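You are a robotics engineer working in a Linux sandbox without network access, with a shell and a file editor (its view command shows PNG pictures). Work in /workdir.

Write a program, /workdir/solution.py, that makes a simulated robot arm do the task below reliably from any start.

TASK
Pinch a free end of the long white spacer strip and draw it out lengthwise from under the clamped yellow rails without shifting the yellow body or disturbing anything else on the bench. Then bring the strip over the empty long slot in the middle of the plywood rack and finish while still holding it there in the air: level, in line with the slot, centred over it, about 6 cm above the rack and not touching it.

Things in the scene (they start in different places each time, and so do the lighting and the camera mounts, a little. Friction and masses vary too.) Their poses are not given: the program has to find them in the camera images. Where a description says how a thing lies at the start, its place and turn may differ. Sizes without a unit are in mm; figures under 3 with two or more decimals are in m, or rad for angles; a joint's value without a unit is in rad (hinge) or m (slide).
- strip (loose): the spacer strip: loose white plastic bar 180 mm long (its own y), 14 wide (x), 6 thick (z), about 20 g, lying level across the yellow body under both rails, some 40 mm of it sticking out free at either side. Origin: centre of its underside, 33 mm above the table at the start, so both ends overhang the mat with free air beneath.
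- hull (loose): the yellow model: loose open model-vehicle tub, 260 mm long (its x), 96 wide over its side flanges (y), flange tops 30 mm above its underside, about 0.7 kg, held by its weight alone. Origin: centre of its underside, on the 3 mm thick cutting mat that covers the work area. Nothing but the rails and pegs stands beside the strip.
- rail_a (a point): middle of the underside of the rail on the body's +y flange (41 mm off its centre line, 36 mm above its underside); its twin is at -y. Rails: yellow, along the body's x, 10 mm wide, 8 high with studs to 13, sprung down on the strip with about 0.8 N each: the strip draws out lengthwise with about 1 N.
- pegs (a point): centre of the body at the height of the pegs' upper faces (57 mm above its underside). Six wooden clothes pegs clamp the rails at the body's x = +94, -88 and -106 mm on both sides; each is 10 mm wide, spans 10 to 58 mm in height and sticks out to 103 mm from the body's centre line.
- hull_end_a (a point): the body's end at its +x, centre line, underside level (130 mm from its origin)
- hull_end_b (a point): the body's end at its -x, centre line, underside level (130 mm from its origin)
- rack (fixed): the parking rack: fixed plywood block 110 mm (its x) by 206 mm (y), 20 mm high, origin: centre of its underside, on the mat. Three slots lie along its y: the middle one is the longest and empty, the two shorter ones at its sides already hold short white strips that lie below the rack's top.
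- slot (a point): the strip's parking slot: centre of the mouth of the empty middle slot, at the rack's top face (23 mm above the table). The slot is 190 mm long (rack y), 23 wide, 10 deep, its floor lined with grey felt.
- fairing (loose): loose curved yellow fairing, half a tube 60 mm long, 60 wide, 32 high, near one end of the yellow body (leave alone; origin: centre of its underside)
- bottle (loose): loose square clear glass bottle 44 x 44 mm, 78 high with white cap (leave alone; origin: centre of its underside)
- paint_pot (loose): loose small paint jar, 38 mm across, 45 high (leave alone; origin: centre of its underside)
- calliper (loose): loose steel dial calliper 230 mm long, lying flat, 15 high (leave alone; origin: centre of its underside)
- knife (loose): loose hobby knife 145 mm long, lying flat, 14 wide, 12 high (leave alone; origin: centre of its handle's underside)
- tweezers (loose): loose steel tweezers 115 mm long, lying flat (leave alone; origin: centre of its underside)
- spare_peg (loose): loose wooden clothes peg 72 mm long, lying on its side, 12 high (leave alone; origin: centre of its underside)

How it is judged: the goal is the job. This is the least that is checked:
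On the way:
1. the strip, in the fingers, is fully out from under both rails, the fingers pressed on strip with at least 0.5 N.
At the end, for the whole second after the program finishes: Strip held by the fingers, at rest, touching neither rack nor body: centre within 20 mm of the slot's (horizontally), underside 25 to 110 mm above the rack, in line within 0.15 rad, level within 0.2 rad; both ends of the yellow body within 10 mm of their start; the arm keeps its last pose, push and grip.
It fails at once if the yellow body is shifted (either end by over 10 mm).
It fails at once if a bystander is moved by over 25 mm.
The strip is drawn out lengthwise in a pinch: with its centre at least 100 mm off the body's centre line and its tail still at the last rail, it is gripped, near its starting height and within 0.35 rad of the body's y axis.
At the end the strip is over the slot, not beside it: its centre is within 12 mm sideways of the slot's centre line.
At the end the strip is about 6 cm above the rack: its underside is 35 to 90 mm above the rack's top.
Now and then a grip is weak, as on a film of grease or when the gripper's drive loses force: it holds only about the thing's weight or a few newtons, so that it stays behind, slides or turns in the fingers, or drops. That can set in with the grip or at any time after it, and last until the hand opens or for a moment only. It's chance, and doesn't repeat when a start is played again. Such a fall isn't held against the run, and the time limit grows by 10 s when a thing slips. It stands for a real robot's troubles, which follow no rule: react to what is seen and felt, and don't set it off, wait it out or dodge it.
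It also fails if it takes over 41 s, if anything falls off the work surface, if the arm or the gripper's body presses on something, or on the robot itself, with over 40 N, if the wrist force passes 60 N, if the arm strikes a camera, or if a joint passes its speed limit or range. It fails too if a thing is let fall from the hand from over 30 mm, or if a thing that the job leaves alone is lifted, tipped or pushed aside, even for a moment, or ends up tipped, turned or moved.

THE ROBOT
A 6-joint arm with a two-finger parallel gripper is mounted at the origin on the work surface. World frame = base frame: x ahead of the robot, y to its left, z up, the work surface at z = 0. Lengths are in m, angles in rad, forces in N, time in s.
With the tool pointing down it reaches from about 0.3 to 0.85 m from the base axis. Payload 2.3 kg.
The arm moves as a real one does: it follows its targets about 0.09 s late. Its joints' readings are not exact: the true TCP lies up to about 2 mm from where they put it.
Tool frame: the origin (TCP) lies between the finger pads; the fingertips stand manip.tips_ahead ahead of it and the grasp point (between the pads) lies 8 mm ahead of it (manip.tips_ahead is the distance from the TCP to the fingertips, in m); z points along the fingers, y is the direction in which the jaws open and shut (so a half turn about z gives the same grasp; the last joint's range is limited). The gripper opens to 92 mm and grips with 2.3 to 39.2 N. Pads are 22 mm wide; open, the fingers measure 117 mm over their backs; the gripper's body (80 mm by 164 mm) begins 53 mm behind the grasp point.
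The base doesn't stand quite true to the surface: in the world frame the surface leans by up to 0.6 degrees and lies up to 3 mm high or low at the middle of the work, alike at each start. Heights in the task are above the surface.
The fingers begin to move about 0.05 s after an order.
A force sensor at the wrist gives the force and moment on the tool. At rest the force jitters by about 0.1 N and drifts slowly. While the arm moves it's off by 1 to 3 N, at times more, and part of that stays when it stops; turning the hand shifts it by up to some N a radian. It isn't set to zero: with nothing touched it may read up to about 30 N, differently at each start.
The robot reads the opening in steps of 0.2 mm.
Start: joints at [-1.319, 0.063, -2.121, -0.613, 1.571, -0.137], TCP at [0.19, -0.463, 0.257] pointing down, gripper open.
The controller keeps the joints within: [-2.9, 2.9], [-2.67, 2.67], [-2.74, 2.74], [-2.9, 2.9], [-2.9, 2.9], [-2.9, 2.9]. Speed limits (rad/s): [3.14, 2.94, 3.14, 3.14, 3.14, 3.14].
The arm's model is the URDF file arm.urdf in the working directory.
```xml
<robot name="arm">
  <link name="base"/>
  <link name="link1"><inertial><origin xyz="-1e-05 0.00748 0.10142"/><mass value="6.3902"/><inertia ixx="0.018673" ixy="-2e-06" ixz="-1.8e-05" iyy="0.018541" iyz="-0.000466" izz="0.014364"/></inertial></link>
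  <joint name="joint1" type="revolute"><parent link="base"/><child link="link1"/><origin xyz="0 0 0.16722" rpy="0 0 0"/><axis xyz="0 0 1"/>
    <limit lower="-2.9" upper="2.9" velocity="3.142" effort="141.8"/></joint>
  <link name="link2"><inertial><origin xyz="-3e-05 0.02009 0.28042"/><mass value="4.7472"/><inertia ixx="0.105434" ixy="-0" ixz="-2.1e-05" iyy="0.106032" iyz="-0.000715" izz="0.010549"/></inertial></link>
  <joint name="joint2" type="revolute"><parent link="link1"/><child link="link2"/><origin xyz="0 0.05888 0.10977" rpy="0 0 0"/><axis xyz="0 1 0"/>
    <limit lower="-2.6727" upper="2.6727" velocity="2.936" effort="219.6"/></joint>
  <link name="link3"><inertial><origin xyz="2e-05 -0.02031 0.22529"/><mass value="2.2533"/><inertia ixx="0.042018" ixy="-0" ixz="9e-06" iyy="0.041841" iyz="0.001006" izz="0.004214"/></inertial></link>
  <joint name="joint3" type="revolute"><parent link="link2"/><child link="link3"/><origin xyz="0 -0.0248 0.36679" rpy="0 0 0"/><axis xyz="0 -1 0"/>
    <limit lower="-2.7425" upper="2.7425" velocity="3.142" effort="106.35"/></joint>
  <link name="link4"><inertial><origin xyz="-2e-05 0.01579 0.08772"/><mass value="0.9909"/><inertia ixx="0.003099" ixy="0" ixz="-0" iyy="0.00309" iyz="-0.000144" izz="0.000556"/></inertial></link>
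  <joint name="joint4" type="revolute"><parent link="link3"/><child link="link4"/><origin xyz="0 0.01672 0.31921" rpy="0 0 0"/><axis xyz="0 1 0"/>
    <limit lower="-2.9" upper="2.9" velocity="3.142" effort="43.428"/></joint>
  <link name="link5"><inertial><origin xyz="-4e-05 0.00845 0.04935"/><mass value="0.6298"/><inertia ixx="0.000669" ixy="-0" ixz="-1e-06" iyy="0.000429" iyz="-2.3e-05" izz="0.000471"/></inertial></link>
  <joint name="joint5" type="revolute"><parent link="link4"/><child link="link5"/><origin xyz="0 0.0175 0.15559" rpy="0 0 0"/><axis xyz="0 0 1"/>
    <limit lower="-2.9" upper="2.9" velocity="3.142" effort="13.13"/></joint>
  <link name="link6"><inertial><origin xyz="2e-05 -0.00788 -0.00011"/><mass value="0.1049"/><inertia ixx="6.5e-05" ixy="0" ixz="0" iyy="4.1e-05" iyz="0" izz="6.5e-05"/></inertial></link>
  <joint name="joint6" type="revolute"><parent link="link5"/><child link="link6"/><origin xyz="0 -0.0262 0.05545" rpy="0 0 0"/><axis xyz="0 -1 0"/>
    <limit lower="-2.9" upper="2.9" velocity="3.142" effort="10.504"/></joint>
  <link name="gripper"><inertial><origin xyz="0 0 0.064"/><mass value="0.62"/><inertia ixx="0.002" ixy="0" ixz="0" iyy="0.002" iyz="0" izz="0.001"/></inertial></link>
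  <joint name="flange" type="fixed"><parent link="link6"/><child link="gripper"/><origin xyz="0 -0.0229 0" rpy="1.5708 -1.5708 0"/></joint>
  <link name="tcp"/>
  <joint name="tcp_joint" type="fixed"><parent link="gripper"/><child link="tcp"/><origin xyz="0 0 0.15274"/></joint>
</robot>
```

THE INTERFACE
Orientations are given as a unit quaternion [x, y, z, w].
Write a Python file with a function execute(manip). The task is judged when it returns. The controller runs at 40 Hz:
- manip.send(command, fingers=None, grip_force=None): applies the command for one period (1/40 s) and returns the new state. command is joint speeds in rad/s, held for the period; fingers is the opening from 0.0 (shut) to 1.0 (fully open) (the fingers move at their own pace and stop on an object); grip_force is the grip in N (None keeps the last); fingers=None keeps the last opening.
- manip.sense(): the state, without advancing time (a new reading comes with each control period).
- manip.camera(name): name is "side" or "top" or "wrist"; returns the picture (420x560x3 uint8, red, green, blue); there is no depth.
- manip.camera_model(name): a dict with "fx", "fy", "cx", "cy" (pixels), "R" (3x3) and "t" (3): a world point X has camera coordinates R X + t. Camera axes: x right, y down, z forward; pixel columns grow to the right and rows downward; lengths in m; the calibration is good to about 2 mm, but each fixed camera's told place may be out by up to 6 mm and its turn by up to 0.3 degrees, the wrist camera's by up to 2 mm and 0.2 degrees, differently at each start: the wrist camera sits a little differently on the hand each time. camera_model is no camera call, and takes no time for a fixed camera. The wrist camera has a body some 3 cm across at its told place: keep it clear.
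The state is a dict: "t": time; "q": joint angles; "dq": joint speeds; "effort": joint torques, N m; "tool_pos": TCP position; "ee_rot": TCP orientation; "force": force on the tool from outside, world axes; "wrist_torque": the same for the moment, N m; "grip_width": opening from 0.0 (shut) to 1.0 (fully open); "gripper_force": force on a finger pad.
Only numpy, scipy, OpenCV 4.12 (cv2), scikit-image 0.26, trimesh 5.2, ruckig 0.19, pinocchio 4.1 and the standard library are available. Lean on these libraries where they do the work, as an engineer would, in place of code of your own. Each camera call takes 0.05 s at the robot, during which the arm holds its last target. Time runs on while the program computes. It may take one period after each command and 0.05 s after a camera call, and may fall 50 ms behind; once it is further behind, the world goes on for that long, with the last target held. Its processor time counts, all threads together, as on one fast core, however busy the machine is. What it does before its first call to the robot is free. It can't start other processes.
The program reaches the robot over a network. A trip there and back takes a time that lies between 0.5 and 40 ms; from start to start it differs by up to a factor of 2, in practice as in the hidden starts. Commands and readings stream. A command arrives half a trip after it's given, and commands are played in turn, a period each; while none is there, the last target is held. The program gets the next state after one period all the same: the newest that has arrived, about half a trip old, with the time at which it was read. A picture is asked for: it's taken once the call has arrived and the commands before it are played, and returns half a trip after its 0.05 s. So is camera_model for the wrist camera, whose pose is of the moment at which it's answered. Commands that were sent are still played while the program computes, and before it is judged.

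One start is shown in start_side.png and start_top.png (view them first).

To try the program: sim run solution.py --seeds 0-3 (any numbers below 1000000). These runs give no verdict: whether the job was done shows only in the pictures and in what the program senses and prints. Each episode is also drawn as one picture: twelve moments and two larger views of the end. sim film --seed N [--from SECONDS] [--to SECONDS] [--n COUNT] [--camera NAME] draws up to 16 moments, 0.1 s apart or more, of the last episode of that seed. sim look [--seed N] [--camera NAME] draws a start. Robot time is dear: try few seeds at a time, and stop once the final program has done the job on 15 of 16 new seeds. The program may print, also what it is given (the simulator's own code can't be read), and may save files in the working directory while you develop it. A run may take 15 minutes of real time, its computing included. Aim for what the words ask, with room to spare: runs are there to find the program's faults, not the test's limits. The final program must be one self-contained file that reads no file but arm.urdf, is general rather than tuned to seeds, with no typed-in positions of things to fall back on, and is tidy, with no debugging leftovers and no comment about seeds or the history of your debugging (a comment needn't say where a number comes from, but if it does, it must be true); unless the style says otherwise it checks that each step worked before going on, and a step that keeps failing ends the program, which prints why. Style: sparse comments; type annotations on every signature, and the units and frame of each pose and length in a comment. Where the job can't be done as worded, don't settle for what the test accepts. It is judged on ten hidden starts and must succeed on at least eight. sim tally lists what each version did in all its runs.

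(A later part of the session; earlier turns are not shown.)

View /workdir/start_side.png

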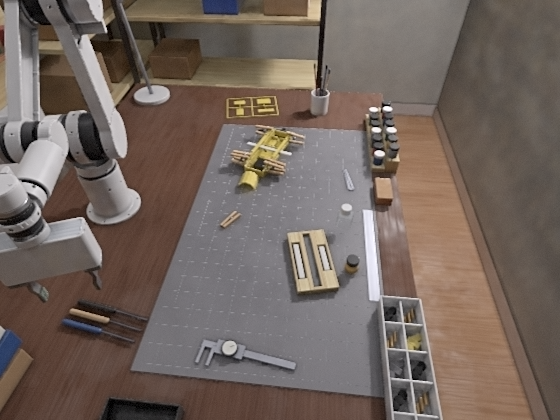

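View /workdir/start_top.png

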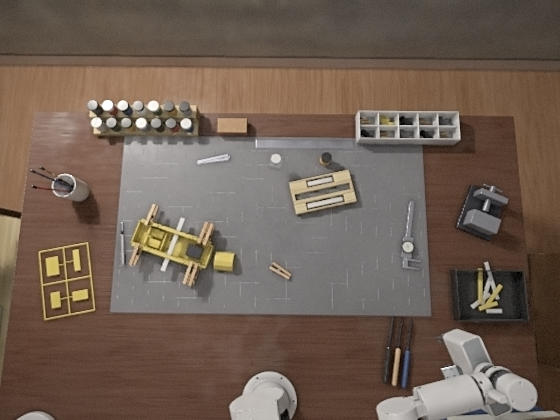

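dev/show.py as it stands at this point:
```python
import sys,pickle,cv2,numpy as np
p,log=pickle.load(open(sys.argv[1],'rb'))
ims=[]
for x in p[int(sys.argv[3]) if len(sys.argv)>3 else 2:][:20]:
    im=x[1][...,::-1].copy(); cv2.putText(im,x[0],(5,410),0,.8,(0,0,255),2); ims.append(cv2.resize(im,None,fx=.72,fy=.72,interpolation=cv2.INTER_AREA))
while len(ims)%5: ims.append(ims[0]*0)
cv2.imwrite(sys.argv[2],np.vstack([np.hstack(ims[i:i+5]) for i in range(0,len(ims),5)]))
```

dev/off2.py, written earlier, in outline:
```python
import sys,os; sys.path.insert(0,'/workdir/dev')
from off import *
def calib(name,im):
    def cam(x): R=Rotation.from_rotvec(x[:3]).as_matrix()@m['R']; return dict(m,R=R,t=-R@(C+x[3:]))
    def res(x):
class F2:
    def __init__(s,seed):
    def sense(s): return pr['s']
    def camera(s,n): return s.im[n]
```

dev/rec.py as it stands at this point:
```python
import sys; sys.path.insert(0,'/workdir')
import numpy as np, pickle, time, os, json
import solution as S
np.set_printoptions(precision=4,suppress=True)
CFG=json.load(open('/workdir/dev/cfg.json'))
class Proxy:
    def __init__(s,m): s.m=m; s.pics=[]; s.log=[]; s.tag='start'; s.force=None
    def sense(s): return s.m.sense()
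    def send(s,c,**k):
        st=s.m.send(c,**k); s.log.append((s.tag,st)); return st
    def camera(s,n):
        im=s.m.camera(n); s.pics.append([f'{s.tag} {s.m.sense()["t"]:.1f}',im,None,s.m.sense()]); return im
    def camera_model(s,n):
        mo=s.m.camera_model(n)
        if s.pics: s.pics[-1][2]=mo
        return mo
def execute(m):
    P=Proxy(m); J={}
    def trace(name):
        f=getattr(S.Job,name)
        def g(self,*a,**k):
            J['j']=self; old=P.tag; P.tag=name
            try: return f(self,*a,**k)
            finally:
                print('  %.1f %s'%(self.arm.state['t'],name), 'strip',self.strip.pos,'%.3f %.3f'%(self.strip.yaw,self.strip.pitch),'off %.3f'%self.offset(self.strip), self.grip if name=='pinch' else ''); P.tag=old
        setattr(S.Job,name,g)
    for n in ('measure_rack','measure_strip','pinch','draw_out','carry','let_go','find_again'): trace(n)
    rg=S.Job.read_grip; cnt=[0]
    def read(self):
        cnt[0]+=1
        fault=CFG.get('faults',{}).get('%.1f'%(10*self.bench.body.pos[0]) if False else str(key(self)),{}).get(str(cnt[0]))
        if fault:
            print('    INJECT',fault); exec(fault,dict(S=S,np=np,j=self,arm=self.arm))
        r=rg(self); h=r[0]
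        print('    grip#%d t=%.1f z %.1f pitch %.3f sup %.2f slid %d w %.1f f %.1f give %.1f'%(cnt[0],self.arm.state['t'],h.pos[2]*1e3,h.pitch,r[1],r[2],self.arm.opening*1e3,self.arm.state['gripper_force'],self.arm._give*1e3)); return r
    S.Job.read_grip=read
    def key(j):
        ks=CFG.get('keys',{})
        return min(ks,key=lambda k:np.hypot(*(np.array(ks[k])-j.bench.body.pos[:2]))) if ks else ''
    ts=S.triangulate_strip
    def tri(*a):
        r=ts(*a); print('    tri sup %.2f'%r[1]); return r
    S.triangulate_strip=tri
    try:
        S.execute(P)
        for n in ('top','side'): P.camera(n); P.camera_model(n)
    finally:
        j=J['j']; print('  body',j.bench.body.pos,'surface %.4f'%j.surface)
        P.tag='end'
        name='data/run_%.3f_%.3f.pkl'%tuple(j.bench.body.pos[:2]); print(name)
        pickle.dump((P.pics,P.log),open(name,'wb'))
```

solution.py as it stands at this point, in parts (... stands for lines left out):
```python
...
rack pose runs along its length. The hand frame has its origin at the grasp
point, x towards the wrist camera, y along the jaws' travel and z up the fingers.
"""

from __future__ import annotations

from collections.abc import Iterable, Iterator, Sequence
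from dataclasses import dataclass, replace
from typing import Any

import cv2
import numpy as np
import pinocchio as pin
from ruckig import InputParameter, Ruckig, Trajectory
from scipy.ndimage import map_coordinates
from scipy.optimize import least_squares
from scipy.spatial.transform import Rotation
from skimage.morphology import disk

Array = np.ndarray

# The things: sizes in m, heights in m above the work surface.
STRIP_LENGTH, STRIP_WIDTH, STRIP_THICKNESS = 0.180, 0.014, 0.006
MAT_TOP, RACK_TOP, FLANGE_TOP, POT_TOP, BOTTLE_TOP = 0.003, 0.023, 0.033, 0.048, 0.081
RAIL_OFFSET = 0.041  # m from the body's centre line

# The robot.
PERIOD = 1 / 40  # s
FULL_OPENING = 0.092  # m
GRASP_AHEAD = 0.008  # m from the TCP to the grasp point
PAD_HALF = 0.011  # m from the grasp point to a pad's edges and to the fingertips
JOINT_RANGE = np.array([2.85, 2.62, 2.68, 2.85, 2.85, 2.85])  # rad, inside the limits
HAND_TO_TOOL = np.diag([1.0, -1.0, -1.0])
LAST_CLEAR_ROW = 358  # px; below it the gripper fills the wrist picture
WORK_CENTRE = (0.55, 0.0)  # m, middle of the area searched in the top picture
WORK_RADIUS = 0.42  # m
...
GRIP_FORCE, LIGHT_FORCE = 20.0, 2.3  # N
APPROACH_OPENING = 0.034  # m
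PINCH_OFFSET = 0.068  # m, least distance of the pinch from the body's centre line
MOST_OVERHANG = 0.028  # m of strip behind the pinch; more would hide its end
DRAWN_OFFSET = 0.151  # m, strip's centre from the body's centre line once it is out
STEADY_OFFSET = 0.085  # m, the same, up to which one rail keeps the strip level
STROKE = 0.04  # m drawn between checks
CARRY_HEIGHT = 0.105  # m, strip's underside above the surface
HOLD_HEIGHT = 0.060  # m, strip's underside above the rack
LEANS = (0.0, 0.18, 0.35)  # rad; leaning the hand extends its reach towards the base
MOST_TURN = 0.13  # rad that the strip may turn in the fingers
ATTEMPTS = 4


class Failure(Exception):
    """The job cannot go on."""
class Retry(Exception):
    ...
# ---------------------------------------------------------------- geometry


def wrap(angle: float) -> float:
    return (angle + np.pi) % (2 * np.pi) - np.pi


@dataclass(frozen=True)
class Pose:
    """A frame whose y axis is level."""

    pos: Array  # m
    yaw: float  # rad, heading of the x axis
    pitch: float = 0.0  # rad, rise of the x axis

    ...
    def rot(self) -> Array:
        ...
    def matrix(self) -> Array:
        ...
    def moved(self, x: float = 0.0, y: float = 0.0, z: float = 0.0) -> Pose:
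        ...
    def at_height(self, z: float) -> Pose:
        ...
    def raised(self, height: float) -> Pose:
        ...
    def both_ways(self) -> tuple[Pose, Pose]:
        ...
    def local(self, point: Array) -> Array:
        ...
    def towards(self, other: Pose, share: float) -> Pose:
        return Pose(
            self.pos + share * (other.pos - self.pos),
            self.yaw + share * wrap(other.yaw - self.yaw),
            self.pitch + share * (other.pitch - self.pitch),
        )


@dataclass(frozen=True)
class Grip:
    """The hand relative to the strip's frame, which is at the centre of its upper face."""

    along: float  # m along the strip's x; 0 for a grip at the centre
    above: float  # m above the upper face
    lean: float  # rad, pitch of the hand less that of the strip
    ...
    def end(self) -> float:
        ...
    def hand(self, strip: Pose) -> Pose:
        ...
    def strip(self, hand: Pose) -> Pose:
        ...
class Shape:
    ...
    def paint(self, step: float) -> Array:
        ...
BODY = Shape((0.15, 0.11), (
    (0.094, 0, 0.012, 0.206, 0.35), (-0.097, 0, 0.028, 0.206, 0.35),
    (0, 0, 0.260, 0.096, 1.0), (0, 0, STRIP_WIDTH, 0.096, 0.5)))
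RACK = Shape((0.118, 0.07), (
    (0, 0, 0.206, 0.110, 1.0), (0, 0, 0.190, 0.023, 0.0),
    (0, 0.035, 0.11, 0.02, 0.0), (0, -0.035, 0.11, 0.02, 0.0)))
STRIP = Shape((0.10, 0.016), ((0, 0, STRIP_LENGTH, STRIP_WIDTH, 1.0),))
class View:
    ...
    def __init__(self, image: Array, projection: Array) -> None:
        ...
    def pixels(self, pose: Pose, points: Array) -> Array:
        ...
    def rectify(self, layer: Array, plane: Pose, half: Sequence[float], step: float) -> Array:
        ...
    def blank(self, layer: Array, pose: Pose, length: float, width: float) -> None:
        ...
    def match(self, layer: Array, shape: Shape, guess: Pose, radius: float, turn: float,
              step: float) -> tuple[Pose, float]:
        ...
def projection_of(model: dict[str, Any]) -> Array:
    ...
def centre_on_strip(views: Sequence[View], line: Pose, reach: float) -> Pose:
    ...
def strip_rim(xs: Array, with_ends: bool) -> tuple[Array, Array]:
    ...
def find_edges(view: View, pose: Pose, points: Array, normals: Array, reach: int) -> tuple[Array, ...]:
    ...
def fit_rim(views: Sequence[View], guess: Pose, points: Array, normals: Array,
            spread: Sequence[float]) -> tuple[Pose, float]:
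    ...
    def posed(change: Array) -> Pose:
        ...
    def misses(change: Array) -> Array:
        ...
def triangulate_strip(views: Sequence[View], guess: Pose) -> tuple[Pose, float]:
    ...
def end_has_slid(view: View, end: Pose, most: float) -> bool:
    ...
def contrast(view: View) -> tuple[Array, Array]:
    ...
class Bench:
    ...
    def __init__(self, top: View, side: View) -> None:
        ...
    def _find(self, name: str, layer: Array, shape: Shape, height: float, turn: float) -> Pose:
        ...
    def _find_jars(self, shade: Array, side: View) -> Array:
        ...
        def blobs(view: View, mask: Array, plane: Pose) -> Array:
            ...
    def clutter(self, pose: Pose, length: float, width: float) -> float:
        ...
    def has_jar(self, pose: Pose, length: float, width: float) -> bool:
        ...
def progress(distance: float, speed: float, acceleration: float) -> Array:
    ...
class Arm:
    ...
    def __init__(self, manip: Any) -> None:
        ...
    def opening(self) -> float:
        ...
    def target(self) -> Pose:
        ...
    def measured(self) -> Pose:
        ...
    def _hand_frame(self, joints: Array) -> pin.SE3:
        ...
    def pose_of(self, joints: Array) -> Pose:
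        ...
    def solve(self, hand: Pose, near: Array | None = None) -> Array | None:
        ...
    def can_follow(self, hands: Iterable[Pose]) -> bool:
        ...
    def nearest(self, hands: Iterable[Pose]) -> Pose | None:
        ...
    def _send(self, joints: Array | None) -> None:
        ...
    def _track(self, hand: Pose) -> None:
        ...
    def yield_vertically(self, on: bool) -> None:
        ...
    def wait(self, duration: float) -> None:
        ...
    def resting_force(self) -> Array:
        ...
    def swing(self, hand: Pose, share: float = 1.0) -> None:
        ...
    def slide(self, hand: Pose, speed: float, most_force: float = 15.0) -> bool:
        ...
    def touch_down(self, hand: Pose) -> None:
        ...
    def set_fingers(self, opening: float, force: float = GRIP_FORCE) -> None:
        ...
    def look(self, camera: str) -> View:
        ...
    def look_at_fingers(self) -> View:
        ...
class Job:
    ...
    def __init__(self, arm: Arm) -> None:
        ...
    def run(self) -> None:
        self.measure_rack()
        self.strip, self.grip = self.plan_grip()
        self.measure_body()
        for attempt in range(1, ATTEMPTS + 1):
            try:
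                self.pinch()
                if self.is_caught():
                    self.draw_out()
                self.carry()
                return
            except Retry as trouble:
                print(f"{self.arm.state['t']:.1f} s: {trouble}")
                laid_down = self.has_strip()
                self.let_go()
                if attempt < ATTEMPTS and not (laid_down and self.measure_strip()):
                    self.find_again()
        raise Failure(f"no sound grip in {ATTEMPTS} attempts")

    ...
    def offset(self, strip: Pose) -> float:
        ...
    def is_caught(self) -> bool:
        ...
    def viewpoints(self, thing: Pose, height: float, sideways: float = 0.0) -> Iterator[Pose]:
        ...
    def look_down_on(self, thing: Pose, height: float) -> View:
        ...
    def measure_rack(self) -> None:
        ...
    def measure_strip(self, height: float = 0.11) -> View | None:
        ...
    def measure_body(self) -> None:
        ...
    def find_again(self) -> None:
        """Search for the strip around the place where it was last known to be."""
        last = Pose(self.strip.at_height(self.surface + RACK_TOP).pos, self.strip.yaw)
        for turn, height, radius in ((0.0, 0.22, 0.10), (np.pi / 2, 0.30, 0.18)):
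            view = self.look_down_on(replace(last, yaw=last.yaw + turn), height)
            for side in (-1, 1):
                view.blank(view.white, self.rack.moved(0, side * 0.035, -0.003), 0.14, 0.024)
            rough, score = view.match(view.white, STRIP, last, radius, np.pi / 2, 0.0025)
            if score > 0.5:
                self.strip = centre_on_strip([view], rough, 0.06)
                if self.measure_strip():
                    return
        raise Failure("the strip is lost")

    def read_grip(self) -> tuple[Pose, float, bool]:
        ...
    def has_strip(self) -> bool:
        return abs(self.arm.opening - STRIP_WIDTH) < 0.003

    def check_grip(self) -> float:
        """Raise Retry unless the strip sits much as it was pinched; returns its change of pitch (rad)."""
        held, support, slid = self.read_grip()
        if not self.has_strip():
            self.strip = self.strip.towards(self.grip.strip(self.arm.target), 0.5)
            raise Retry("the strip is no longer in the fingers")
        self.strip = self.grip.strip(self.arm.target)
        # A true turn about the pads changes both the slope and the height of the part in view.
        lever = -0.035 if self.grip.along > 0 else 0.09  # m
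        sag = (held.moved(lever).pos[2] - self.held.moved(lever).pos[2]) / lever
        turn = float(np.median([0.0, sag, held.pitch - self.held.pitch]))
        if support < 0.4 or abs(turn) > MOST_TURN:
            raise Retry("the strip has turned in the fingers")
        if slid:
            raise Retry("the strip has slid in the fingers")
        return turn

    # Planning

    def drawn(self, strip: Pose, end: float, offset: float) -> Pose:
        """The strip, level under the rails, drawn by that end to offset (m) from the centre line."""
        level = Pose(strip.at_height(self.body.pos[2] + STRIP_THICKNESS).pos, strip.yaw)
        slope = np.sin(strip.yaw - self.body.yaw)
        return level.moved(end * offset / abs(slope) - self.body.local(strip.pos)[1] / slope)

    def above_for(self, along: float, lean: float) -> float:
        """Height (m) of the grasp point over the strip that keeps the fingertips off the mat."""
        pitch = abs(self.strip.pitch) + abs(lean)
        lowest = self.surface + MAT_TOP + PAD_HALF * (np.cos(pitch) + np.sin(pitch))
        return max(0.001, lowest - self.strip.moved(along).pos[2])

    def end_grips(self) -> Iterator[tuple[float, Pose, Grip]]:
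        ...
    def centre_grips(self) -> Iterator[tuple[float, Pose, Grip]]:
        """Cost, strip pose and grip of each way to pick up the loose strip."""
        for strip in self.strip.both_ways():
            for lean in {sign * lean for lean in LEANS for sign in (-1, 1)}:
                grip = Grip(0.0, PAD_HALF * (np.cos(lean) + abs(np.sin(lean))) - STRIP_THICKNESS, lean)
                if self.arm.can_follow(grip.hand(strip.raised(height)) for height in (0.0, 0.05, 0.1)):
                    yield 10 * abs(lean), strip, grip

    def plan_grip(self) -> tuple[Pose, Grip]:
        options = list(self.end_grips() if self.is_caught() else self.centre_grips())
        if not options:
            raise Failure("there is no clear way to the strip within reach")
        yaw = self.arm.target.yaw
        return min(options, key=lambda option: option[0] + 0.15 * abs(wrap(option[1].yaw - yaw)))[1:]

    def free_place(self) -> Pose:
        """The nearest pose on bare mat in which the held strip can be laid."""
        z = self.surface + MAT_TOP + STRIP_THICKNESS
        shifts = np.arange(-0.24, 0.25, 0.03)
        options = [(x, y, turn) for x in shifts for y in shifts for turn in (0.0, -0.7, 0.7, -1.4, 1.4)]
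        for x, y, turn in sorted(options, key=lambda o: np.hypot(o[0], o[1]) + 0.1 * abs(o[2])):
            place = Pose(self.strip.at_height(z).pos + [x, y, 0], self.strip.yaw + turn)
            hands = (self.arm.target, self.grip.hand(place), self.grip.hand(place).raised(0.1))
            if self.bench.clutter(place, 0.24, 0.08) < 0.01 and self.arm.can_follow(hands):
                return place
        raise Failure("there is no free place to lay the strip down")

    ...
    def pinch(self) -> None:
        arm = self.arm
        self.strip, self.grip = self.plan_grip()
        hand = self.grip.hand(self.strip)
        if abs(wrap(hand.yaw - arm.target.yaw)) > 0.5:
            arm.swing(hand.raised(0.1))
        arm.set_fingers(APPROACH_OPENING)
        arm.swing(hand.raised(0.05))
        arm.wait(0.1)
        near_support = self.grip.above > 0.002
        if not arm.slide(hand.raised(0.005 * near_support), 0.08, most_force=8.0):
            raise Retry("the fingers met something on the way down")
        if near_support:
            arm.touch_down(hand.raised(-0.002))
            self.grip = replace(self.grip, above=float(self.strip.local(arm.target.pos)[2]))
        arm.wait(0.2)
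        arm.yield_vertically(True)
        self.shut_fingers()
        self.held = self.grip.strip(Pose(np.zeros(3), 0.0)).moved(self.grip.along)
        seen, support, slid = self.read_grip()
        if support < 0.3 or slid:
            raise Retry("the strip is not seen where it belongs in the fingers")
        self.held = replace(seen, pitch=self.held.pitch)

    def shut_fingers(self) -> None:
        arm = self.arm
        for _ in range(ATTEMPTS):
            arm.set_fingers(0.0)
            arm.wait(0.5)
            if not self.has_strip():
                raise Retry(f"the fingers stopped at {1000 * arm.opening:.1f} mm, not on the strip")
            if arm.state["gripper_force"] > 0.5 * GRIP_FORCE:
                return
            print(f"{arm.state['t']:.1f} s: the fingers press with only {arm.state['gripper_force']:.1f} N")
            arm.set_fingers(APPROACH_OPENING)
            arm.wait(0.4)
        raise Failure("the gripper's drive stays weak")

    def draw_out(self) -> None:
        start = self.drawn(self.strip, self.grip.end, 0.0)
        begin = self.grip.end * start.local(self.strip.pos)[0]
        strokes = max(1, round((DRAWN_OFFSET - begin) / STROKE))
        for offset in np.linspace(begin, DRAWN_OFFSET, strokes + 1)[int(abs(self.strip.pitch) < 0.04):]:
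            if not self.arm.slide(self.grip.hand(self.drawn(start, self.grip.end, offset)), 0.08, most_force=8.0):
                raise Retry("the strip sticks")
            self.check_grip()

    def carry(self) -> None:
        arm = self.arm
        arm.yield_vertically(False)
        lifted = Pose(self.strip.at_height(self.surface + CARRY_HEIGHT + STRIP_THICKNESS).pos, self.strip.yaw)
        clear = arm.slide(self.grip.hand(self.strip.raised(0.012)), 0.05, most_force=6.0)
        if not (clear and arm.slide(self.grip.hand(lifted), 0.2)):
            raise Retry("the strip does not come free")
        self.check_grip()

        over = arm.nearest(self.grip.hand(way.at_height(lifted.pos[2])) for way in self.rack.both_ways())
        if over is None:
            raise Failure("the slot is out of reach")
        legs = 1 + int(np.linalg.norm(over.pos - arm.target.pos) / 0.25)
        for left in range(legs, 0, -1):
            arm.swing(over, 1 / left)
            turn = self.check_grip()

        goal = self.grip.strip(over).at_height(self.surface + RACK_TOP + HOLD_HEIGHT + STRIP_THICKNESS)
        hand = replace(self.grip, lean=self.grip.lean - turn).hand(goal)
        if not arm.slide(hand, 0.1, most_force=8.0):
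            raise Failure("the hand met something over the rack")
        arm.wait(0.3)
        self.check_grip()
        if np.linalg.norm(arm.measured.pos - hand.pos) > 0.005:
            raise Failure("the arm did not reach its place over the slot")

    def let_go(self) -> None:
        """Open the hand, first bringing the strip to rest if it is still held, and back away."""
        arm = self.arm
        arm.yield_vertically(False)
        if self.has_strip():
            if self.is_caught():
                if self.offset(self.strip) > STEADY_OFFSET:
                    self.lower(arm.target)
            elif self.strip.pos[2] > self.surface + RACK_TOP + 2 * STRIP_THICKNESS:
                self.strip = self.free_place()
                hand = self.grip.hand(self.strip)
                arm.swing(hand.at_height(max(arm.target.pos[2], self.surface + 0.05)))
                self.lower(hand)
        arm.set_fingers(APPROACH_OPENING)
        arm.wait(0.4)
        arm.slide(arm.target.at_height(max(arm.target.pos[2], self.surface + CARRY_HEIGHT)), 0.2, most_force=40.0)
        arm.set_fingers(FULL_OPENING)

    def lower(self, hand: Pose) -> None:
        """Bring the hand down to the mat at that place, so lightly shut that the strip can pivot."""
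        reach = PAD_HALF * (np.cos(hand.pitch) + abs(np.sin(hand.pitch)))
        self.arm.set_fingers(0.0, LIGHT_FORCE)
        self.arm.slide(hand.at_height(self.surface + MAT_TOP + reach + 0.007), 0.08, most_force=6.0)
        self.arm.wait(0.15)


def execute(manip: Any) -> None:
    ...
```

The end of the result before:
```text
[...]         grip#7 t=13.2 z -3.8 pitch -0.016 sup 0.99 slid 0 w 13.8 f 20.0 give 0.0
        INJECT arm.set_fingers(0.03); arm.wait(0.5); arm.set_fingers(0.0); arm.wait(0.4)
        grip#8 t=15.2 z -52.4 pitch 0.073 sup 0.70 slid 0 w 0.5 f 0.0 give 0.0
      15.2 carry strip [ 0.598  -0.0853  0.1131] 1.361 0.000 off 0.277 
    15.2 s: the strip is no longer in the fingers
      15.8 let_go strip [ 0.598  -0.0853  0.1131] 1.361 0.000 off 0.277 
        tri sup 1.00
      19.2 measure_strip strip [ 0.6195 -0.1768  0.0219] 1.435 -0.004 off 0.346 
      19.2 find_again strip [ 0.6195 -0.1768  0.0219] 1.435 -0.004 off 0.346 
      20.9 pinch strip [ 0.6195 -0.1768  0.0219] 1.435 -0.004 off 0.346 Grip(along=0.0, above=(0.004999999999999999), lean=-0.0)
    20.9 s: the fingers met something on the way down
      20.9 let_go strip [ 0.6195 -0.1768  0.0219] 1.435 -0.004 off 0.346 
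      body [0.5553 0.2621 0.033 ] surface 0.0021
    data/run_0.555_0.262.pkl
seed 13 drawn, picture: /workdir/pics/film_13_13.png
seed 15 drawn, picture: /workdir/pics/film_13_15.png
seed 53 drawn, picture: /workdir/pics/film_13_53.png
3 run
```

```bash
cd /workdir; python3 dev/show.py data/run_0.555_0.262.pkl m0.png 11; python3 - <<'E'
import pickle,numpy as np
p,log=pickle.load(open('/workdir/data/run_0.555_0.262.pkl','rb'))
for t,s in log[-22:]: print(t,s['t'],s['force'].round(1),s['tool_pos'].round(4))
E
```

View /workdir/m0.png

```text
pinch 20.3583 [-2.6 -1.4  4.8] [ 0.6214 -0.1777  0.0858]
pinch 20.3833 [-2.3 -1.7  4.2] [ 0.6217 -0.1777  0.0849]
pinch 20.4083 [-2.2 -2.4  4.5] [ 0.6218 -0.1778  0.0836]
pinch 20.4333 [-2.7 -2.1  4. ] [ 0.6218 -0.1777  0.0818]
pinch 20.4583 [-2.8 -1.5  3.9] [ 0.6217 -0.1777  0.0796]
pinch 20.4833 [-2.4 -1.6  5. ] [ 0.6215 -0.1776  0.0771]
pinch 20.5083 [-3.  -2.7  5.1] [ 0.6213 -0.1775  0.0744]
pinch 20.5333 [-2.4 -1.8  5. ] [ 0.6211 -0.1774  0.0717]
pinch 20.5583 [-3.1 -2.8  5.4] [ 0.6208 -0.1773  0.069 ]
pinch 20.5833 [-2.1 -2.3  5.3] [ 0.6206 -0.1772  0.0664]
pinch 20.6083 [-1.7 -2.3  5.9] [ 0.6203 -0.1771  0.0639]
pinch 20.6333 [-1.8 -2.5  5.8] [ 0.6202 -0.1771  0.0615]
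pinch 20.6583 [-3.  -2.9  5.7] [ 0.62   -0.177   0.0593]
pinch 20.6833 [-2.9 -1.6  4.7] [ 0.6199 -0.1769  0.0572]
pinch 20.7083 [-3.2 -2.2  4.7] [ 0.6198 -0.1769  0.0552]
pinch 20.7333 [-2.9 -2.3  4.4] [ 0.6197 -0.1769  0.0532]
pinch 20.7583 [-2.4 -2.5  4.4] [ 0.6196 -0.1768  0.0513]
pinch 20.7833 [-2.6 -2.1  4.9] [ 0.6194 -0.1768  0.0493]
pinch 20.8083 [-1.8 -1.8  6. ] [ 0.6193 -0.1767  0.0474]
pinch 20.8333 [-2.  -2.   4.9] [ 0.6191 -0.1766  0.0454]
pinch 20.8583 [-34.1   9.8  51.7] [ 0.6192 -0.1767  0.0441]
pinch 20.8833 [-44.6  15.3  68.2] [ 0.62   -0.1768  0.0439]
```

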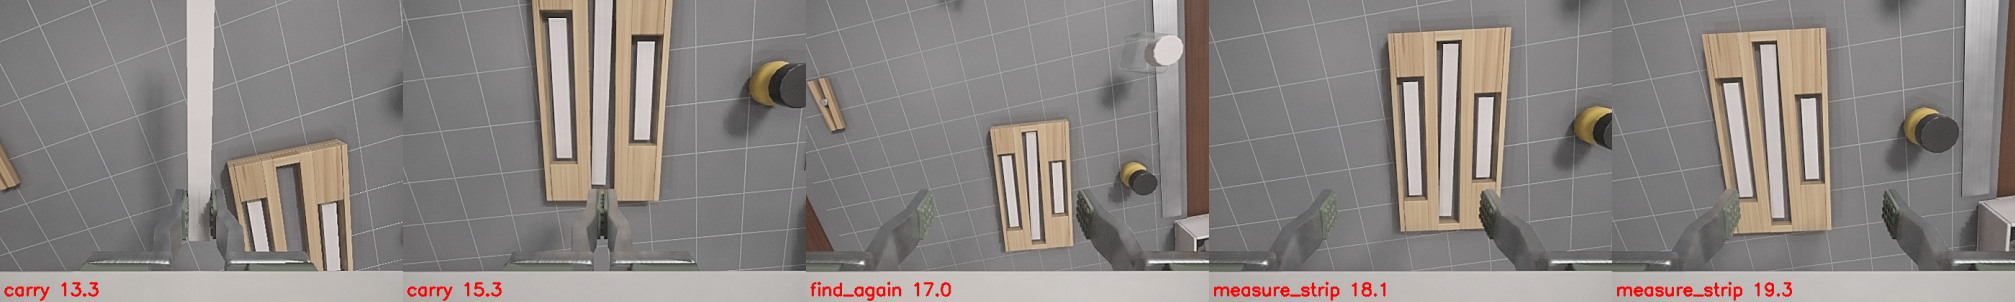

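```bash
cd /workdir; python3 - <<'E'
s=open('solution.py').read()
def rep(a,b):
    global s
    assert s.count(a)==1,(s.count(a),a); s=s.replace(a,b)
rep("LEANS = (0.0, 0.18, 0.35)","LEANS = (0.0, 0.18, 0.35, 0.5)")
rep("CARRY_HEIGHT = 0.105","CARRY_HEIGHT = 0.110")
rep('''RAIL_OFFSET = 0.041  # m from the body's centre line
''','''RAIL_OFFSET = 0.041  # m from the body's centre line
# Solid parts as (x, length, width, height above the surface), in m in the body's or rack's frame.
BODY_BLOCKS = ((0.0, 0.260, 0.096, 0.052), (0.094, 0.012, 0.206, 0.061), (-0.097, 0.028, 0.206, 0.061))
RACK_BLOCKS = ((0.0, 0.206, 0.110, RACK_TOP),)
''')
rep('''@dataclass(frozen=True)
class Grip:''','''def tip_depth(pitch: float) -> float:
    """How far (m) the fingertips' lowest corner is below the grasp point."""
    return PAD_HALF * (np.cos(pitch) + abs(np.sin(pitch)))


@dataclass(frozen=True)
class Grip:''')
a=s.index('    def above_for('); b=s.index('    def plan_grip(')
s=s[:a]+'''    def tip_clearance(self, hand: Pose) -> float:
        """Height (m) of the half-open fingertips over the body or rack; inf if they are over neither."""
        tips = np.array([hand.moved(x, y).pos for x in (-0.013, 0.013) for y in np.linspace(-0.03, 0.03, 7)])
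        tops = [top for thing, blocks in ((self.body, BODY_BLOCKS), (self.rack, RACK_BLOCKS))
                for x, length, width, top in blocks
                if (abs(thing.moved(x).local(tips)[:, :2]) < [length / 2, width / 2]).all(1).any()]
        return hand.pos[2] - tip_depth(hand.pitch) - self.surface - max(tops, default=-np.inf)

    def drawing_grips(self) -> Iterator[tuple[float, Pose, Grip]]:
        """Cost, strip pose and grip of each way to draw the strip out."""
        for strip in self.strip.both_ways():
            for end in (-1.0, 1.0):
                out, lane = self.drawn(strip, end, DRAWN_OFFSET), self.drawn(strip, end, 0.16)
                if self.bench.has_jar(lane, 0.20, 0.09):
                    continue
                to_go = float(np.linalg.norm(out.pos[:2] - strip.pos[:2]))
                # With the +x end in the fingers the camera sees little of the strip.
                cost = (4 * self.bench.clutter(lane, 0.20, 0.08) + 0.7 * self.bench.has_jar(lane, 0.26, 0.19)
                        + np.linalg.norm(out.pos - self.rack.pos) + 5 * to_go + 0.8 * (end > 0))
                path = (strip, strip.raised(0.06), strip.towards(out, 0.5), out, out.raised(0.04), out.raised(0.08))
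                for lean in LEANS:
                    least = to_go - DRAWN_OFFSET + PINCH_OFFSET + 0.012 * lean
                    along = end * max(least, STRIP_LENGTH / 2 - MOST_OVERHANG)
                    lowest = self.surface + MAT_TOP + tip_depth(strip.pitch + end * lean)
                    grip = Grip(along, max(0.001, lowest - strip.moved(along).pos[2]), end * lean)
                    if least < STRIP_LENGTH / 2 - 0.005 and self.arm.can_follow(map(grip.hand, path)):
                        yield cost + 4 * lean**2, strip, grip

    def lifting_grips(self) -> Iterator[tuple[float, Pose, Grip]]:
        """Cost, strip pose and grip of each way to pick up the loose strip, best at its centre."""
        leans = {sign * lean for lean in LEANS for sign in (-1, 1)}
        for strip, along, lean in product(self.strip.both_ways(), (0.0, MOST_OVERHANG - STRIP_LENGTH / 2), leans):
            grip = Grip(along, tip_depth(lean) - STRIP_THICKNESS, lean)
            hand = grip.hand(strip)
            if not self.bench.has_jar(hand, 0.10, 0.19) and self.arm.can_follow(map(hand.raised, (0.0, 0.05, 0.1))):
                yield 5 * abs(lean) + 10 * abs(along) + 2 * self.bench.clutter(hand, 0.04, 0.08), strip, grip

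'''+s[b:]
rep('''        options = list(self.end_grips() if self.is_caught() else self.centre_grips())
        if not options:
            raise Failure("there is no clear way to the strip within reach")
''','''        options = [(cost, strip, grip)
                   for cost, strip, grip in (self.drawing_grips() if self.is_caught() else self.lifting_grips())
                   if self.tip_clearance(grip.hand(strip)) > -0.005]
        if not options:
            raise Failure("the strip lies where the fingers cannot get at it")
''')
rep("from dataclasses import dataclass, replace\n","from dataclasses import dataclass, replace\nfrom itertools import product\n")
rep('''        options = [(x, y, turn) for x in shifts for y in shifts for turn in (0.0, -0.7, 0.7, -1.4, 1.4)]
''','''        options = product(shifts, shifts, (0.0, -0.7, 0.7, -1.4, 1.4))
''')
rep('''            hands = (self.arm.target, self.grip.hand(place), self.grip.hand(place).raised(0.1))
            if self.bench.clutter(place, 0.24, 0.08) < 0.01 and self.arm.can_follow(hands):
''','''            hand = self.grip.hand(place)
            if (self.bench.clutter(place, 0.24, 0.08) < 0.01 and not self.bench.has_jar(place, 0.26, 0.2)
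                    and self.arm.can_follow((self.arm.target, hand, hand.raised(0.1)))):
''')
rep('''        arm.swing(hand.raised(0.05))
        arm.wait(0.1)
        near_support = self.grip.above > 0.002
        if not arm.slide(hand.raised(0.005 * near_support), 0.08, most_force=8.0):
''','''        arm.swing(hand.at_height(max(hand.pos[2] + 0.03, self.surface + 0.085)))
        arm.wait(0.1)
        near_support = self.grip.above > 0.002 or self.tip_clearance(hand) < 0.004
        if not arm.slide(hand.raised(0.006 * near_support), 0.08, most_force=8.0):
''')
rep('''        return abs(self.arm.opening - STRIP_WIDTH) < 0.003
''','''        return 0.003 < self.arm.opening < STRIP_WIDTH + 0.004

    def is_firm(self) -> bool:
        return self.arm.state["gripper_force"] > 0.5 * GRIP_FORCE
''')
rep('''            raise Retry("the strip has slid in the fingers")
''','''            raise Retry("the strip has slid in the fingers")
        if self.arm.state["gripper_force"] < 1.0:
            raise Retry("the fingers hardly press on the strip")
''')
a=s.index('    def shut_fingers('); b=s.index('    def let_go(')
s=s[:a]+'''    def shut_fingers(self) -> None:
        """Shut the fingers on the strip, which rests on something, anew until the grip is firm."""
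        arm = self.arm
        for _ in range(ATTEMPTS):
            if self.has_strip():
                print(f"{arm.state['t']:.1f} s: the fingers press with only {arm.state['gripper_force']:.1f} N")
                arm.set_fingers(APPROACH_OPENING)
                arm.wait(0.4)
            arm.set_fingers(0.0)
            arm.wait(0.5)
            if abs(arm.opening - STRIP_WIDTH) > 0.003:
                raise Retry(f"the fingers stopped at {1000 * arm.opening:.1f} mm, not on the strip's sides")
            if self.is_firm():
                return
        raise Failure("the gripper's drive stays weak")

    def draw_out(self) -> None:
        start = self.drawn(self.strip, self.grip.end, 0.0)
        begin = self.grip.end * start.local(self.strip.pos)[0]
        offsets = np.linspace(begin, DRAWN_OFFSET, max(1, round((DRAWN_OFFSET - begin) / STROKE)) + 1)
        # A strip that has tipped is first brought level where it is.
        for offset in offsets if abs(self.strip.pitch) > 0.04 else offsets[1:]:
            if not self.arm.slide(self.grip.hand(self.drawn(start, self.grip.end, offset)), 0.08, most_force=8.0):
                raise Retry("the strip sticks")
            self.check_grip()
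            if offset < STEADY_OFFSET and not self.is_firm():
                self.shut_fingers()

    def lift(self) -> None:
        self.arm.yield_vertically(False)
        lifted = Pose(self.strip.at_height(self.surface + CARRY_HEIGHT + STRIP_THICKNESS).pos, self.strip.yaw)
        eased = self.arm.slide(self.grip.hand(self.strip.raised(0.012)), 0.05, most_force=6.0)
        if not (eased and self.arm.slide(self.grip.hand(lifted), 0.2)):
            raise Retry("the strip does not come free")
        self.check_grip()

    def present(self) -> None:
        """Carry the strip to its place over the slot, checking the grip on the way."""
        arm = self.arm
        height = self.surface + RACK_TOP + HOLD_HEIGHT + STRIP_THICKNESS
        hand = arm.nearest(self.grip.hand(way.at_height(height)) for way in self.rack.both_ways())
        if hand is None:
            raise Failure("the slot is out of reach")
        over = hand.at_height(arm.target.pos[2])
        for legs_left in range(2 + int(np.linalg.norm(over.pos - arm.target.pos) / 0.45), 1, -1):
            arm.swing(over, 1 / legs_left)
            self.check_grip()
        arm.swing(hand)
        arm.wait(0.2)
        turn = self.check_grip()
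        if abs(turn) > 0.05:
            hand = replace(self.grip, lean=self.grip.lean - turn).hand(self.strip)
            arm.swing(hand)
            arm.wait(0.2)
            self.check_grip()
        if np.linalg.norm(arm.measured.pos - hand.pos) > 0.005:
            raise Failure("the arm did not reach its place over the slot")

'''+s[b:]
rep("                self.carry()\n","                self.lift()\n                self.present()\n")
rep('''        reach = PAD_HALF * (np.cos(hand.pitch) + abs(np.sin(hand.pitch)))
''','')
rep('''        self.arm.slide(hand.at_height(self.surface + MAT_TOP + reach + 0.007), 0.08, most_force=6.0)
''','''        over_mat = hand.pos[2] - tip_depth(hand.pitch) - self.surface - MAT_TOP
        self.arm.slide(hand.raised(min(0.0, 0.007 - min(over_mat, self.tip_clearance(hand)))), 0.08, most_force=6.0)
''')
rep('''"""Bring the hand down to the mat at that place, so lightly shut that the strip can pivot."""''','''"""Go down from that pose to just over what is below, so lightly shut that the strip can pivot."""''')
rep('''                hand = self.grip.hand(self.strip)
                arm.swing(hand.at_height(max(arm.target.pos[2], self.surface + 0.05)))
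                self.lower(hand)
''','''                arm.swing(self.grip.hand(self.strip).at_height(max(arm.target.pos[2], self.surface + 0.08)))
                self.lower()
''')
rep("self.lower(arm.target)","self.lower()")
rep("def lower(self, hand: Pose)","def lower(self)")
rep('''"""Go down from that pose to just over what is below, so lightly shut that the strip can pivot."""
''','''"""Go down to just over what is below, so lightly shut that the strip can pivot."""
        hand = self.arm.target
''')
rep("((0.0, 0.22, 0.10), (np.pi / 2, 0.30, 0.18))","((0.0, 0.24, 0.13), (np.pi / 2, 0.30, 0.2))")
open('solution.py','w').write(s)
s=open('dev/rec.py').read().replace("'carry'","'lift','present'"); open('dev/rec.py','w').write(s)
E
cat > dev/kin.py <<'E'
import sys; sys.path.insert(0,'/workdir/dev')
from off2 import *
arm=Arm(F2(10))
for lean in LEANS:
    g=Grip(-.07,.001,-lean)
    print(lean,min(r for r in np.arange(.2,.5,.005) if arm.can_follow(g.hand(Pose(np.array([r+.07,0,z]),-.15)) for z in (.039,.08,.12))))
class K:
    def __init__(s,f): s.f=f; s.q=pr['s']['q'].copy(); s.log=[]; s.t=0
    def sense(s): return dict(q=s.q.copy(),force=np.zeros(3),grip_width=s.w if hasattr(s,'w') else 1,gripper_force=20.,t=s.t)
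    def send(s,c,fingers=None,grip_force=None):
        if fingers is not None: s.w=max(fingers,.15)
        s.q=s.q+c/40; s.t+=.025; s.log.append(s.q); s.v=max(getattr(s,'v',0),abs(c).max()); return s.sense()
    def camera(s,n): return s.f.camera(n if n!='wrist' else 'top')
    def camera_model(s,n): return s.f.camera_model(n)
from dataclasses import replace
rng=np.random.default_rng(1); base=[Job(Arm(K(F2(s)))) for s in range(10,58)]
res=[];fails=[]
for it in range(600):
    b=base[it%48]; k=K(b.arm._manip.f); j=Job.__new__(Job); j.__dict__.update(b.__dict__); j.arm=Arm(k)
    if it>=48:
        d=rng.uniform(-np.pi,np.pi); j.body=Pose(b.body.pos,b.body.yaw+d); j.strip=Pose(j.body.moved(rng.uniform(-.02,.02),rng.uniform(-.009,.009),.006).pos,j.body.yaw+np.pi/2+rng.uniform(-.08,.08))
    j.read_grip=lambda j=j:(j.held,1.,False)
    try:
        j.look_down_on(Pose(j.rack.pos,j.rack.yaw+np.pi/2),.15); j.strip,j.grip=j.plan_grip(); keep=j.strip
        S.triangulate_strip=lambda v,g:(g,1.); j.measure_strip(); n0=len(k.log)
        low=min(j.arm.pose_of(q).pos[2] for q in k.log[::3])
        j.pinch(); j.draw_out(); j.lift(); n=len(k.log); j.present()
        P=[j.grip.strip(j.arm.pose_of(q)) for q in k.log[n::2]]
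        z=np.array([min(p.moved(e*.09).pos[2] for e in(-1,1))-.006 for p in P]); rr=max(np.hypot(*p.moved(e*.09).pos[:2]) for p in P for e in (-1,1))
        far=np.array([np.linalg.norm(p.pos[:2]-j.rack.pos[:2])>.12 for p in P])
        res.append((low,z.min(),z[far].min() if far.any() else 1,z.max(),rr,k.t,k.v,abs(j.grip.lean),j.grip.end>0))
    except (Failure,Retry) as e: fails.append((it%48+10,it<48,str(e),round(np.hypot(*j.body.pos[:2]),2)))
res=np.array(res); print('low zmin zminfar zmax r t v lean rev'); print(res.min(0),res.max(0),res.mean(0),sep='\n'); print(np.percentile(res[:,2],[1,5,20])); print(len(fails),fails)
E
python3 dev/kin.py
```

```text
0.0 0.38000000000000017
0.18 0.34000000000000014
0.35 0.2950000000000001
0.5 0.25000000000000006
low zmin zminfar zmax r t v lean rev
[ 0.149   0.083   0.0954  0.11    0.5229 12.1     0.983   0.      0.    ]
[ 0.149   0.083   0.11    0.1277  0.85   15.45    1.9998  0.5     1.    ]
[ 0.149   0.083   0.1035  0.1113  0.6615 13.4907  1.486   0.042   0.0417]
[0.0965 0.0982 0.0999]
0 []
```

```bash
cd /workdir; python3 - <<'E'
import json
drop="arm.set_fingers(0.03); arm.wait(0.5); arm.set_fingers(0.0); arm.wait(0.4)"
d1="j.old=(j.grip,j.held); g=S.replace(j.grip,lean=j.grip.lean+.35); st=j.grip.strip(arm.target); arm.set_fingers(0.025); arm.wait(0.2); arm.slide(g.hand(st),0.08); arm.wait(.3); arm.set_fingers(0.0); arm.wait(0.4); j.grip=g; j.held=g.strip(S.Pose(np.zeros(3),0.)).moved(g.along,j.held.pos[1],-.002)"
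d2="st=j.grip.strip(arm.target); j.grip,j.held=j.old; arm.slide(j.grip.hand(st),0.1)"
json.dump({'keys':{'13':[.537,-.073],'15':[.556,.262],'24':[.4145,-.295]},
 'faults':{'13':{'2':d1,'7':d2},'15':{'7':drop}}},open('dev/cfg.json','w'))
E
sim run dev/rec.py --seeds 13,15,24 | sed 's/np.float64//g' | cut -c1-200
```

```text
seed 13: stopped at 27.59 s: the force at the wrist passed 60 N (27.59 s, 0.47 s of it while the program computed)
  peaks (forces smoothed over 0.04 s; joint_speed as a share of its limit): {'wrist_N': 60.31, 'joint_speed': 0.63}
  printed:
      2.7 measure_rack strip [ 0.5281 -0.0566  0.039 ] 3.938 0.000 off 0.006 
        tri sup 0.89
      5.5 measure_strip strip [ 0.5235 -0.0603  0.04  ] 0.801 0.004 off 0.000 
        grip#1 t=8.3 z -3.2 pitch 0.005 sup 0.78 slid 0 w 13.8 f 19.9 give 0.0
      8.3 pinch strip [ 0.5235 -0.0603  0.04  ] 0.801 0.004 off 0.003 Grip(along=-0.07145352857628631, above=0.001, lean=-0.0)
        INJECT j.old=(j.grip,j.held); g=S.replace(j.grip,lean=j.grip.lean+.35); st=j.grip.strip(arm.target); arm.set_fingers(0.025); arm.wait(0.2); arm.slide(g.hand(st),0.08); arm.wait(.3); arm.set_fi
        grip#2 t=11.0 z -3.4 pitch -0.337 sup 0.91 slid 0 w 13.8 f 20.0 give 0.3
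        grip#3 t=11.9 z -2.0 pitch -0.362 sup 0.89 slid 0 w 13.8 f 20.0 give 0.3
        grip#4 t=12.8 z -2.6 pitch -0.351 sup 1.00 slid 0 w 13.8 f 20.0 give 0.3
        grip#5 t=13.8 z -2.7 pitch -0.356 sup 1.00 slid 0 w 13.8 f 20.0 give 0.3
      13.8 draw_out strip [ 0.416  -0.1713  0.0403] 0.801 0.000 off 0.151 
        grip#6 t=15.1 z -3.9 pitch -0.350 sup 1.00 slid 0 w 13.8 f 20.0 give 0.0
      15.1 lift strip [ 0.416  -0.1713  0.117 ] 0.801 0.000 off 0.151 
        INJECT st=j.grip.strip(arm.target); j.grip,j.held=j.old; arm.slide(j.grip.hand(st),0.1)
        grip#7 t=17.1 z -4.5 pitch -0.363 sup 1.00 slid 0 w 13.8 f 20.0 give 0.0
      17.1 present strip [ 0.5232 -0.0109  0.1183] 1.018 -0.010 off 0.040 
    17.1 s: the strip has turned in the fingers
      21.0 let_go strip [0.4032 0.1691 0.01  ] 1.018 0.000 off 0.098 
        tri sup 1.00
      23.0 measure_strip strip [0.4043 0.1666 0.0097] 0.993 0.008 off 0.097 
    27.4 s: the fingers press with only 3.6 N
      27.6 pinch strip [0.4043 0.1666 0.0097] 0.993 0.008 off 0.097 Grip(along=0.0, above=0.003000070206594652, lean=-0.0)
      body [ 0.5375 -0.0727  0.033 ] surface 0.0010
    data/run_0.537_-0.073.pkl
seed 15: ran (27.81 s, 0.49 s of it while the program computed)
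  peaks (forces smoothed over 0.04 s; joint_speed as a share of its limit): {'wrist_N': 17.78, 'joint_speed': 0.35}
  printed:
      2.0 measure_rack strip [0.5436 0.2688 0.039 ] 4.186 0.000 off 0.000 
        tri sup 0.88
      4.6 measure_strip strip [0.5404 0.2662 0.0411] 1.047 -0.001 off 0.004 
        grip#1 t=7.3 z -2.9 pitch -0.013 sup 0.80 slid 0 w 13.8 f 20.0 give 0.0
      7.3 pinch strip [0.5404 0.2662 0.0411] 1.047 -0.001 off 0.002 Grip(along=-0.06556641215459882, above=0.001, lean=-0.0)
        grip#2 t=8.2 z -2.7 pitch -0.011 sup 0.89 slid 0 w 13.8 f 20.0 give 0.3
        grip#3 t=9.1 z -3.2 pitch -0.001 sup 0.88 slid 0 w 13.8 f 20.0 give 0.5
        grip#4 t=9.9 z -3.4 pitch -0.005 sup 0.99 slid 0 w 13.8 f 20.0 give 0.5
        grip#5 t=10.8 z -3.3 pitch -0.009 sup 0.99 slid 0 w 13.8 f 20.0 give 0.5
      10.8 draw_out strip [0.4661 0.1375 0.0416] 1.047 0.000 off 0.151 
        grip#6 t=12.2 z -3.7 pitch -0.018 sup 1.00 slid 0 w 13.8 f 20.0 give 0.0
      12.2 lift strip [0.4661 0.1375 0.1181] 1.047 0.000 off 0.151 
        INJECT arm.set_fingers(0.03); arm.wait(0.5); arm.set_fingers(0.0); arm.wait(0.4)
        grip#7 t=14.2 z -2.9 pitch -0.330 sup 0.10 slid 0 w 0.5 f 0.0 give 0.0
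      14.2 present strip [0.52   0.0717 0.1184] 1.152 0.000 off 0.181 
    14.2 s: the strip is no longer in the fingers
      14.8 let_go strip [0.52   0.0717 0.1184] 1.152 0.000 off 0.181 
        tri sup 1.00
      18.2 measure_strip strip [0.5632 0.0095 0.0112] 1.050 -0.001 off 0.213 
      18.2 find_again strip [0.5632 0.0095 0.0112] 1.050 -0.001 off 0.213 
        grip#8 t=23.0 z -6.8 pitch 0.003 sup 1.00 slid 0 w 13.6 f 20.0 give 0.0
      23.0 pinch strip [0.5632 0.0095 0.0112] 1.050 -0.001 off 0.213 Grip(along=0.0, above=0.004802584696470915, lean=-0.0)
        grip#9 t=24.5 z -7.5 pitch -0.000 sup 0.92 slid 0 w 13.6 f 20.0 give 0.0
      24.5 lift strip [0.5632 0.0095 0.1181] 1.050 0.000 off 0.213 
        grip#10 t=25.3 z -9.1 pitch 0.023 sup 0.89 slid 0 w 13.6 f 20.0 give 0.0
        grip#11 t=26.3 z -9.5 pitch 0.031 sup 1.00 slid 0 w 13.6 f 20.0 give 0.0
      26.3 present strip [ 0.6219 -0.1765  0.0911] 1.466 0.000 off 0.344 
    Holding the strip over the slot.
      body [0.5553 0.2621 0.033 ] surface 0.0021
    data/run_0.555_0.262.pkl
seed 24: ran (17.93 s, 0.39 s of it while the program computed)
  peaks (forces smoothed over 0.04 s; joint_speed as a share of its limit): {'wrist_N': 2.18, 'joint_speed': 0.33}
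  printed:
      2.9 measure_rack strip [ 0.4077 -0.2987  0.039 ] -0.962 0.000 off 0.001 
        tri sup 0.88
      6.0 measure_strip strip [ 0.4137 -0.3066  0.0376] -0.947 0.002 off 0.009 
        grip#1 t=8.8 z 2.3 pitch 0.243 sup 0.78 slid 0 w 13.8 f 19.9 give 0.0
      8.8 pinch strip [ 0.4137 -0.3066  0.0376] -0.947 0.002 off 0.003 Grip(along=-0.07594733635465571, above=0.001, lean=-0.35)
        grip#2 t=9.7 z -4.1 pitch 0.365 sup 0.73 slid 0 w 13.8 f 19.9 give -0.0
        grip#3 t=10.6 z -0.2 pitch 0.284 sup 0.75 slid 0 w 13.8 f 19.9 give 0.1
        grip#4 t=11.5 z -2.6 pitch 0.318 sup 0.88 slid 0 w 13.8 f 19.9 give 0.1
        grip#5 t=12.5 z -2.6 pitch 0.315 sup 0.91 slid 0 w 13.8 f 19.9 give 0.1
      12.5 draw_out strip [ 0.3233 -0.181   0.0376] -0.947 -0.000 off 0.151 
        grip#6 t=13.8 z -3.0 pitch 0.309 sup 0.96 slid 0 w 13.8 f 19.9 give 0.0
      13.8 lift strip [ 0.3233 -0.181   0.1146] -0.947 0.000 off 0.151 
        grip#7 t=15.1 z -5.2 pitch 0.353 sup 0.98 slid 0 w 13.8 f 19.9 give 0.0
        grip#8 t=16.5 z -2.7 pitch 0.346 sup 1.00 slid 0 w 13.8 f 19.9 give 0.0
      16.5 present strip [0.4375 0.2851 0.0876] 1.297 -0.000 off 0.489 
    Holding the strip over the slot.
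      body [ 0.4145 -0.2952  0.033 ] surface -0.0014
    data/run_0.414_-0.295.pkl
seed 13 drawn, picture: /workdir/pics/film_16_13.png
seed 15 drawn, picture: /workdir/pics/film_16_15.png
seed 24 drawn, picture: /workdir/pics/film_16_24.png
3 run
```

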